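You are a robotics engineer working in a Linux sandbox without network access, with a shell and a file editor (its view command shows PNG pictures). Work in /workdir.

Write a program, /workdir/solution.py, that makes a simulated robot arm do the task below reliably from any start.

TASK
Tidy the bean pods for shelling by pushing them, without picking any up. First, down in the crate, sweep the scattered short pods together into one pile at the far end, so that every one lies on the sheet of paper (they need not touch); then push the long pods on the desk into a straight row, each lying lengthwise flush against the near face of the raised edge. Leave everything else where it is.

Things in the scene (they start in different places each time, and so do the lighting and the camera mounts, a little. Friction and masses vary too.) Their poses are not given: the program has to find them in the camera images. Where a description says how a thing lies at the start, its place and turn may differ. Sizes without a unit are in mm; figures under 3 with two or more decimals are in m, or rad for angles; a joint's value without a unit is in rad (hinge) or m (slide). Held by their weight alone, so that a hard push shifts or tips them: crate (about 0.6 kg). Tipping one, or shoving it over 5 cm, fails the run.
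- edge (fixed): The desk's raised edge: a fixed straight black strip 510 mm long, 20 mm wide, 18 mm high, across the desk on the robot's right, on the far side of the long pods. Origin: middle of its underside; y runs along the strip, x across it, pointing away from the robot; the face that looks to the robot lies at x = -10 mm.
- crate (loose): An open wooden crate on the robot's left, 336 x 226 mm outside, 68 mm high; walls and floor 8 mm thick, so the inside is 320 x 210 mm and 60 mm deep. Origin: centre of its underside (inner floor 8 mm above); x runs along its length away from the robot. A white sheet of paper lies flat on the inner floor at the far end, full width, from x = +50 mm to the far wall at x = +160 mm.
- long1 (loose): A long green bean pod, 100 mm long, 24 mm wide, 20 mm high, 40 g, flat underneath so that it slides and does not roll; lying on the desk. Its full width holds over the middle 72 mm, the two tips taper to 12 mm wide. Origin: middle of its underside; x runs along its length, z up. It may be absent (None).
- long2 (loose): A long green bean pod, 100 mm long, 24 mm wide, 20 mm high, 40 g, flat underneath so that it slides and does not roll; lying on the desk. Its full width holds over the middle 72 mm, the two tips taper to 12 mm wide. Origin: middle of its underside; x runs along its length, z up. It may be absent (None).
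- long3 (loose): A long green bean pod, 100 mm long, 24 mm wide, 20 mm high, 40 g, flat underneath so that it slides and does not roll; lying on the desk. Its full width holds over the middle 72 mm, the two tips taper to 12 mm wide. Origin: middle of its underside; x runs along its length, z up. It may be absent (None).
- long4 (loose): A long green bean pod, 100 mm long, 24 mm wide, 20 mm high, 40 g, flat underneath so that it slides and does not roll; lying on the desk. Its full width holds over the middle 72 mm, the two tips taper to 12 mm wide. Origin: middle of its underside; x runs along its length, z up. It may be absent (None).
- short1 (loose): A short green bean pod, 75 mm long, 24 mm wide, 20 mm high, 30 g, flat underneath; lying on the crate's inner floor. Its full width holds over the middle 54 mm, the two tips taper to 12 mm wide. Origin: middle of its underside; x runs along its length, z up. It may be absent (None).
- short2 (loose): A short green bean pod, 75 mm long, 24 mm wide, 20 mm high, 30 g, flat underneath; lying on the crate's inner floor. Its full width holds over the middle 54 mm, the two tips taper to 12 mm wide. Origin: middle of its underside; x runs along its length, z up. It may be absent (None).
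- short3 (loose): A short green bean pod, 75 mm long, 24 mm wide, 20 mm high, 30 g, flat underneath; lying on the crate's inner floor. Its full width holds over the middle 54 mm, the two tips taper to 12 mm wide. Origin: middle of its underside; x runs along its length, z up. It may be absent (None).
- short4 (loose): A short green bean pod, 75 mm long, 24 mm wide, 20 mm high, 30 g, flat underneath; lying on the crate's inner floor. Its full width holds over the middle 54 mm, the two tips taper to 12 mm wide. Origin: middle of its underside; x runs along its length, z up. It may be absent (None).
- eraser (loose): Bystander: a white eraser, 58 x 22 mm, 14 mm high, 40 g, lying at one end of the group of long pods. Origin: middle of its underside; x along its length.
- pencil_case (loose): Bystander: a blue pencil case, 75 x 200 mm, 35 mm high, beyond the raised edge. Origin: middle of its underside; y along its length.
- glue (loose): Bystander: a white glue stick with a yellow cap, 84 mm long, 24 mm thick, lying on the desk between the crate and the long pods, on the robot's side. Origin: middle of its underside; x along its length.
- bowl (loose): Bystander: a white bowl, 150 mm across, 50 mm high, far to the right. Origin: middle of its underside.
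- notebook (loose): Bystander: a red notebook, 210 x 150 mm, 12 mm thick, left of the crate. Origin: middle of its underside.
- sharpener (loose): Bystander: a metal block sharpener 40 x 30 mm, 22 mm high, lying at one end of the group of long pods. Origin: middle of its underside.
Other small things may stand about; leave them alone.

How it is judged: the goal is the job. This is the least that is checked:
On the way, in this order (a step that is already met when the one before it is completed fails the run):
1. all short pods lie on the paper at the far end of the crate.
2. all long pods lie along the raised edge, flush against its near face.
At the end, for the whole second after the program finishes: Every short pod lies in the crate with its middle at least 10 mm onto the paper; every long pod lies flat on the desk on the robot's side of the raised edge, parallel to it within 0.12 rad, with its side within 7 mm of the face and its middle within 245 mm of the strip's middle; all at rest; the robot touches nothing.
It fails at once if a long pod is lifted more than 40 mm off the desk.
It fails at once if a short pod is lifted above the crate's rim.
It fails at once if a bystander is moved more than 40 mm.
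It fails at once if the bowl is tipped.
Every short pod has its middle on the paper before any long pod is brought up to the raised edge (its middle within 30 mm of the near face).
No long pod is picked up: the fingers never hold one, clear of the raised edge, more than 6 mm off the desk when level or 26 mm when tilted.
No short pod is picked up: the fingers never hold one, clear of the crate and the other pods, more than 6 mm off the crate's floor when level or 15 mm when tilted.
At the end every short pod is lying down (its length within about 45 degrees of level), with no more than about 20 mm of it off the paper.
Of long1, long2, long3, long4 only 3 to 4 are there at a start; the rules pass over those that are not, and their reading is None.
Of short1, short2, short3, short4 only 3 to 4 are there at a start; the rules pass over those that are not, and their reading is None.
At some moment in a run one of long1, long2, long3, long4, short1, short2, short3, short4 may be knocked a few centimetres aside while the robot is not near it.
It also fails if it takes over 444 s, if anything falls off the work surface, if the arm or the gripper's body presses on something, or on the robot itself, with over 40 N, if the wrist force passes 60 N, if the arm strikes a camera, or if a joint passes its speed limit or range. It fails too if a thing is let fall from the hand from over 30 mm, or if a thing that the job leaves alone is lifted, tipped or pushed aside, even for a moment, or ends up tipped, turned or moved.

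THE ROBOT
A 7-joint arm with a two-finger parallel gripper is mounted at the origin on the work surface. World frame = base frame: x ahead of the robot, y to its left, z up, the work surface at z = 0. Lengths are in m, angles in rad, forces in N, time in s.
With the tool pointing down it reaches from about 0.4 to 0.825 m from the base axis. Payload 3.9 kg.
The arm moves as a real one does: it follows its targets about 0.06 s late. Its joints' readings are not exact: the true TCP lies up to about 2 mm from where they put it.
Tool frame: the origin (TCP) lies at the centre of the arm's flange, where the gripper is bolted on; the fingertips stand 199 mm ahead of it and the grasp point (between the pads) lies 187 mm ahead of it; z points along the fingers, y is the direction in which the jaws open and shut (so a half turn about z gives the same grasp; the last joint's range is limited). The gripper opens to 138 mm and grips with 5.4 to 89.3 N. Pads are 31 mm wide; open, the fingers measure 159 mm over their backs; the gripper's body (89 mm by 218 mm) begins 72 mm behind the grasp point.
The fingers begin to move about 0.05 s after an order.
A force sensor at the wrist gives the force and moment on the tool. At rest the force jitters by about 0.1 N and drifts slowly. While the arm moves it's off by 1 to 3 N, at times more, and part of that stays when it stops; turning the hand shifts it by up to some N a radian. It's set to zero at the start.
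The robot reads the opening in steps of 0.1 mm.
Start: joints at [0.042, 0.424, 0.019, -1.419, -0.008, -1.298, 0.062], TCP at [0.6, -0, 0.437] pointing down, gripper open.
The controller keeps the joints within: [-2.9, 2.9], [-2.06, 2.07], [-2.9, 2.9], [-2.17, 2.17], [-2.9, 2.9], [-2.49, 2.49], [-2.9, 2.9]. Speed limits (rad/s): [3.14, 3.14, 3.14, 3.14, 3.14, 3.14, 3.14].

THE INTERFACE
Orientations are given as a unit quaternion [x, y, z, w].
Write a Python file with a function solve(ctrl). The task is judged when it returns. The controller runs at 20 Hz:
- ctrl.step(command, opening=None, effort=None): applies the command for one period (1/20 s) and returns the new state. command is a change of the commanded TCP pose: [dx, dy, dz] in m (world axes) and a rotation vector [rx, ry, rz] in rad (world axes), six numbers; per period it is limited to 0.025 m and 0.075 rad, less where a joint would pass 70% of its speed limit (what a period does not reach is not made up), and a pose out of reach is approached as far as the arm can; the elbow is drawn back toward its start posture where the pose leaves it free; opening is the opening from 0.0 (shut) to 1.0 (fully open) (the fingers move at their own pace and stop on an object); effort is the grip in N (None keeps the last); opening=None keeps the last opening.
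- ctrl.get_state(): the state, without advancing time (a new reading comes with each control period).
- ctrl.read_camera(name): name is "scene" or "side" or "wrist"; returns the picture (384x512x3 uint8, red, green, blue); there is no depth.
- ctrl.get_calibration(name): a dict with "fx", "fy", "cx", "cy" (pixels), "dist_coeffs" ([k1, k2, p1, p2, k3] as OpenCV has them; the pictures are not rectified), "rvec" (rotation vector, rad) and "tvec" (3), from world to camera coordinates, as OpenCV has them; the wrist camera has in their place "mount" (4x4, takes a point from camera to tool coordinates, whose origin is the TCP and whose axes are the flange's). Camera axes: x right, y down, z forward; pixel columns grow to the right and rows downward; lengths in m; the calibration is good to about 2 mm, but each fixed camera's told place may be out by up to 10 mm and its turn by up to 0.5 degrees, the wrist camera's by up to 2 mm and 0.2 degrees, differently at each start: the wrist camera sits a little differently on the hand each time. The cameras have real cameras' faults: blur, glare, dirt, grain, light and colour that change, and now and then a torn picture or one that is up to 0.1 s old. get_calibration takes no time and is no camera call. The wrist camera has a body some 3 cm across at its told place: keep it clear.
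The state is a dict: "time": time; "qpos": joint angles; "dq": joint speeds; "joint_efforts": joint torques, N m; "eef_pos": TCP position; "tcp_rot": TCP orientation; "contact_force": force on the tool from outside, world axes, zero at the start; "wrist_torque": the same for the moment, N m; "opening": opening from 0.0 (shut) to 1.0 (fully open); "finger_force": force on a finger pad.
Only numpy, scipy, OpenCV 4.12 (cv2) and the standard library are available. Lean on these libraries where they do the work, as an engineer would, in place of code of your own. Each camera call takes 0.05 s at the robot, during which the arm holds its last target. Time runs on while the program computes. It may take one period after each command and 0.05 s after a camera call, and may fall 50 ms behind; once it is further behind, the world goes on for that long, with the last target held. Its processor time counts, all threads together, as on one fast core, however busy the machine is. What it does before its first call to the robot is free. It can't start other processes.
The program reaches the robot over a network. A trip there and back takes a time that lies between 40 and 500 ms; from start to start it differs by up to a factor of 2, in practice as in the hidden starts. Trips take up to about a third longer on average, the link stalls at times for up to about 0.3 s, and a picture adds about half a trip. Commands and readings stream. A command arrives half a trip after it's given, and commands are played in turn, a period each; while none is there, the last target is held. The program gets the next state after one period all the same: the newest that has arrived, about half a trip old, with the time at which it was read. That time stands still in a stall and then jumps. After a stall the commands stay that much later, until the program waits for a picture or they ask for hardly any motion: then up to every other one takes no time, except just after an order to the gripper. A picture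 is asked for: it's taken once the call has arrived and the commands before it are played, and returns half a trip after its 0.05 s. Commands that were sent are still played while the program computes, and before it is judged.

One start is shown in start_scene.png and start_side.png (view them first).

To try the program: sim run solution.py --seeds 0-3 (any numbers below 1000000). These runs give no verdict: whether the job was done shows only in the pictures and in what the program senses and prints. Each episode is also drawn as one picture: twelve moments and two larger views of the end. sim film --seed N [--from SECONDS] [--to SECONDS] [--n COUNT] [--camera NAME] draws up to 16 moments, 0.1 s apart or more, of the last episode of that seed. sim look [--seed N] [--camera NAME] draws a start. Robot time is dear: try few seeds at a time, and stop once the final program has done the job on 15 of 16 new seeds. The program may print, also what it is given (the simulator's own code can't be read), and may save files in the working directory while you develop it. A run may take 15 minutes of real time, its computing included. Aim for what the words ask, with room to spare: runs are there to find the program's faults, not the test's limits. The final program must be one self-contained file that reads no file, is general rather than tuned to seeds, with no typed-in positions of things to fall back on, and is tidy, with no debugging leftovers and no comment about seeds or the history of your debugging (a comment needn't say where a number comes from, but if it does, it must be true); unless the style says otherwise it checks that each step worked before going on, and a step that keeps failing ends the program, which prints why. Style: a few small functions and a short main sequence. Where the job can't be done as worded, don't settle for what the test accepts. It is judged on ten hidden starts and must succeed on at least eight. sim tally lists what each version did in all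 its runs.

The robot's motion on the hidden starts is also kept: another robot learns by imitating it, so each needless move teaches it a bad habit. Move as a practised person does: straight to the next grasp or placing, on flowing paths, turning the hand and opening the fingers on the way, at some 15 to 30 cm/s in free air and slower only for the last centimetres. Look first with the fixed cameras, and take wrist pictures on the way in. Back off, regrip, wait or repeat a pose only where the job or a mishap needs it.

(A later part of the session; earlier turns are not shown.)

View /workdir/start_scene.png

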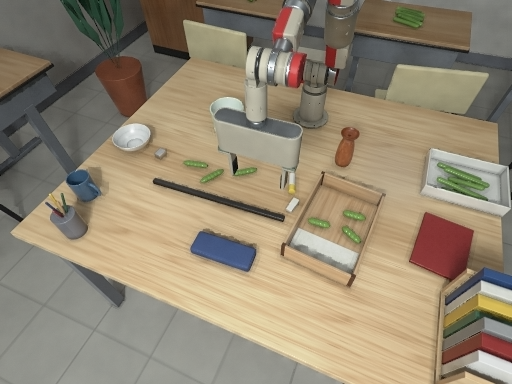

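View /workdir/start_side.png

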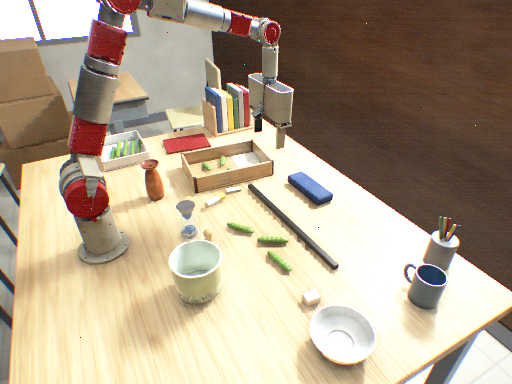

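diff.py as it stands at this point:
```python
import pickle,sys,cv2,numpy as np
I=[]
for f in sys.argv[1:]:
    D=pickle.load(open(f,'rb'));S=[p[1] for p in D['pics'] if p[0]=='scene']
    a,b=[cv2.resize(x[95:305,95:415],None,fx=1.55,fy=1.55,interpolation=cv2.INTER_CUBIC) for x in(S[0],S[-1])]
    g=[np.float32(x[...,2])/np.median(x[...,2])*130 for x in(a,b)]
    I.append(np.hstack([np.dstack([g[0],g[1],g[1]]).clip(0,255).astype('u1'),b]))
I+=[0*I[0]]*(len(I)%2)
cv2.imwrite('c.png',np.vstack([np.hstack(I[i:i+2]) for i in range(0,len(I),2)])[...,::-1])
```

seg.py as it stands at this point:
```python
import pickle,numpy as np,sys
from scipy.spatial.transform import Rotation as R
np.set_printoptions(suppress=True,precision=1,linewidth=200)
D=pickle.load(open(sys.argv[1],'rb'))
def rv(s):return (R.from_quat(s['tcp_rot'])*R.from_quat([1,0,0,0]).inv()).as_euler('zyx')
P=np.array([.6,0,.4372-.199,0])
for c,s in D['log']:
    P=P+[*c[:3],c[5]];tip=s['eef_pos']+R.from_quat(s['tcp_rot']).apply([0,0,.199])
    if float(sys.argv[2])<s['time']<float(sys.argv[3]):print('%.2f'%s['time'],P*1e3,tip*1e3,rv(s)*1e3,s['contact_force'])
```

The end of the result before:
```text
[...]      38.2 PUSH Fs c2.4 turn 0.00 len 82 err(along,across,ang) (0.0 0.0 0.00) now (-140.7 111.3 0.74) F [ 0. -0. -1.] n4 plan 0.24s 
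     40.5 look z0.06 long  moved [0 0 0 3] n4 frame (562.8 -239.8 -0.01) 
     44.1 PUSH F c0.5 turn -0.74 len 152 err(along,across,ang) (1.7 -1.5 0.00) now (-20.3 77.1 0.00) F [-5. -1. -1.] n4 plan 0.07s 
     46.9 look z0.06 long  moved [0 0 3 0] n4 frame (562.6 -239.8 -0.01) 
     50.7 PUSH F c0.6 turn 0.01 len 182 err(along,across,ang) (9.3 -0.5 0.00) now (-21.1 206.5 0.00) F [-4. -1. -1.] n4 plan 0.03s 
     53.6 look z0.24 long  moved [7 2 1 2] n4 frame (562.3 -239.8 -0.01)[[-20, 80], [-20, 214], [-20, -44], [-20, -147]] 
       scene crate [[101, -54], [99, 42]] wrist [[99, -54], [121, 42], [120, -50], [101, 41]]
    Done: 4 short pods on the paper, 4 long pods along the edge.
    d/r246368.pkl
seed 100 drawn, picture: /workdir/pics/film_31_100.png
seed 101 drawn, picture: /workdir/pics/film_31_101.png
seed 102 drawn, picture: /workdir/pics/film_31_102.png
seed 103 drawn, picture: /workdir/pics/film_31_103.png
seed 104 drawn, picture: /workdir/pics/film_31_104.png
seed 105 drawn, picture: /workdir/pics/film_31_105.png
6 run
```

```bash
cd /workdir; python3 diff.py $(grep -o 'd/r[0-9]*.pkl' run100.log); python3 show.py d/r174192.pkl a.png 8; python3 show.py d/r228266.pkl b.png; python3 seg.py d/r228266.pkl 25.4 27.6
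```

View /workdir/c.png

View /workdir/a.png

View /workdir/b.png

```text
25.43 [ 545.7 -405.8    9.2 1508.6] [ 541.  -404.1    9. ] [1508.2    5.5    2.4] [-3.8  2.7  3. ]
25.48 [ 545.7 -405.8    9.2 1508.6] [ 541.  -404.7    9. ] [1507.     6.3    2.9] [-4.6  3.6  3.6]
25.53 [ 545.8 -405.8    9.2 1508.6] [ 541.  -405.7    9. ] [1505.6    6.3    2.9] [-4.7  3.6  3.6]
25.58 [ 545.8 -405.8    9.2 1508.6] [ 540.9 -407.     9. ] [1504.4    5.5    2.5] [-4.2  2.6  2.7]
26.18 [ 545.7 -405.8    9.2 1508.6] [ 540.8 -410.3    9.3] [1501.7    7.3   -5.2] [-4.5 -0.5 -0.5]
26.23 [ 545.7 -405.8    9.2 1508.6] [ 540.8 -410.3    9.3] [1502.1    9.    -7. ] [-5.7 -0.7 -0.2]
26.28 [ 545.5 -405.8    9.2 1508.6] [ 540.8 -410.1    9.3] [1500.9    9.1   -6.6] [-6.1 -0.5 -0.1]
26.33 [ 545.2 -405.8    9.2 1508.6] [ 540.8 -410.1    9.3] [1501.2    9.2   -6.7] [-6.3 -1.1 -0.3]
26.38 [ 544.5 -405.7    9.2 1508.6] [ 540.8 -410.1    9.3] [1501.     9.1   -6.6] [-6.1 -0.8 -0.3]
26.43 [ 543.4 -405.7    9.2 1508.6] [ 540.8 -410.1    9.3] [1501.1    9.2   -6.7] [-6.4 -1.  -0.3]
26.48 [ 541.9 -405.6    9.2 1508.6] [ 540.8 -410.1    9.3] [1501.3    9.1   -6.6] [-6.5 -1.  -0.1]
26.53 [ 540.  -405.5    9.2 1508.6] [ 540.8 -410.1    9.3] [1501.3    9.    -6.5] [-6.4 -1.3 -0.2]
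26.58 [ 537.8 -405.3    9.2 1508.6] [ 540.8 -410.1    9.3] [1501.5    8.9   -6.3] [-6.5 -1.4 -0. ]
26.63 [ 535.4 -405.2    9.6 1508.6] [ 540.8 -410.     9.3] [1501.8    8.9   -6. ] [-6.7 -1.3  0.1]
26.68 [ 533.2 -405.    11.5 1508.6] [ 540.8 -409.9    9.2] [1502.3    8.7   -5.8] [-7.3 -1.1  0.2]
26.73 [ 531.4 -404.9   15.9 1508.6] [ 540.8 -409.9    9.2] [1503.     8.4   -5.6] [-8.  -1.   0.6]
26.78 [ 530.2 -404.8   23.6 1508.6] [ 540.8 -409.9    9.1] [1504.1    7.9   -5.7] [-8.6 -0.8  2.3]
26.83 [ 529.5 -404.5   33.6 1506.5] [ 540.8 -409.9    8.9] [1505.7    6.3   -6.6] [-8.2 -1.2  6.7]
26.88 [ 528.5 -403.2   44.  1497.1] [ 540.8 -409.7    8.4] [1506.8    3.1   -7.6] [-5.6 -2.1  5. ]
26.93 [ 526.4 -400.1   52.2 1475. ] [ 540.8 -408.9    7.9] [1507.5   -1.1   -7. ] [-2.  -2.1  0.5]
26.98 [ 523.  -394.9   57.3 1437.8] [ 541.1 -404.8    8. ] [1504.9   -6.5    0.8] [ 0.4 -0.  -3.2]
27.02 [ 518.4 -387.8   59.6 1387.5] [ 541.3 -400.4    9.8] [1515.4   -7.3    6.4] [-1.5 -1.1 -4. ]
27.08 [ 513.  -379.7   60.2 1329.4] [ 541.1 -395.2   16.7] [1518.1   -5.6   11.1] [-1.5  1.7 -4. ]
27.12 [ 507.4 -371.2   60.2 1268.7] [ 541.4 -393.9   25.2] [1520.7   -7.     8.5] [ 0.   1.  -0.8]
27.18 [ 501.8 -362.6   60.2 1207.8] [ 541.9 -392.1   37.9] [1517.6  -11.7    4.6] [0.4 1.1 0.3]
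27.23 [ 496.3 -354.1   60.2 1147. ] [ 540.2 -391.1   47.9] [1501.6  -13.8    2.6] [0.7 1.6 0.4]
27.28 [ 490.7 -345.6   60.2 1086.2] [ 537.5 -390.8   56.2] [1462.7  -19.    -2.6] [1.1 0.8 2.9]
27.33 [ 485.1 -337.    60.2 1025.3] [ 530.4 -387.5   60.4] [1409.7  -18.    -2.8] [0.4 0.1 1.8]
27.38 [ 479.5 -328.5   60.2  964.5] [ 521.5 -382.9   61. ] [1348.   -14.    -3.8] [-0.6 -2.  -0.4]
27.43 [ 473.9 -320.    60.2  903.7] [ 513.8 -375.    61. ] [1286.3  -10.2   -3. ] [-0.7 -1.6 -0.1]
27.48 [ 468.3 -311.4   60.2  842.9] [ 508.2 -363.8   60.8] [1227.6   -6.9    1.7] [-1.6 -0.9  1.2]
27.53 [ 462.7 -302.9   60.2  782. ] [ 504.1 -352.4   60.3] [1170.3   -6.7    3.8] [-0.7  0.3  0.2]
27.58 [ 457.1 -294.4   60.2  721.2] [ 500.2 -341.8   60.4] [1113.5   -7.3    3.8] [-0.6  0.1  0.8]
```

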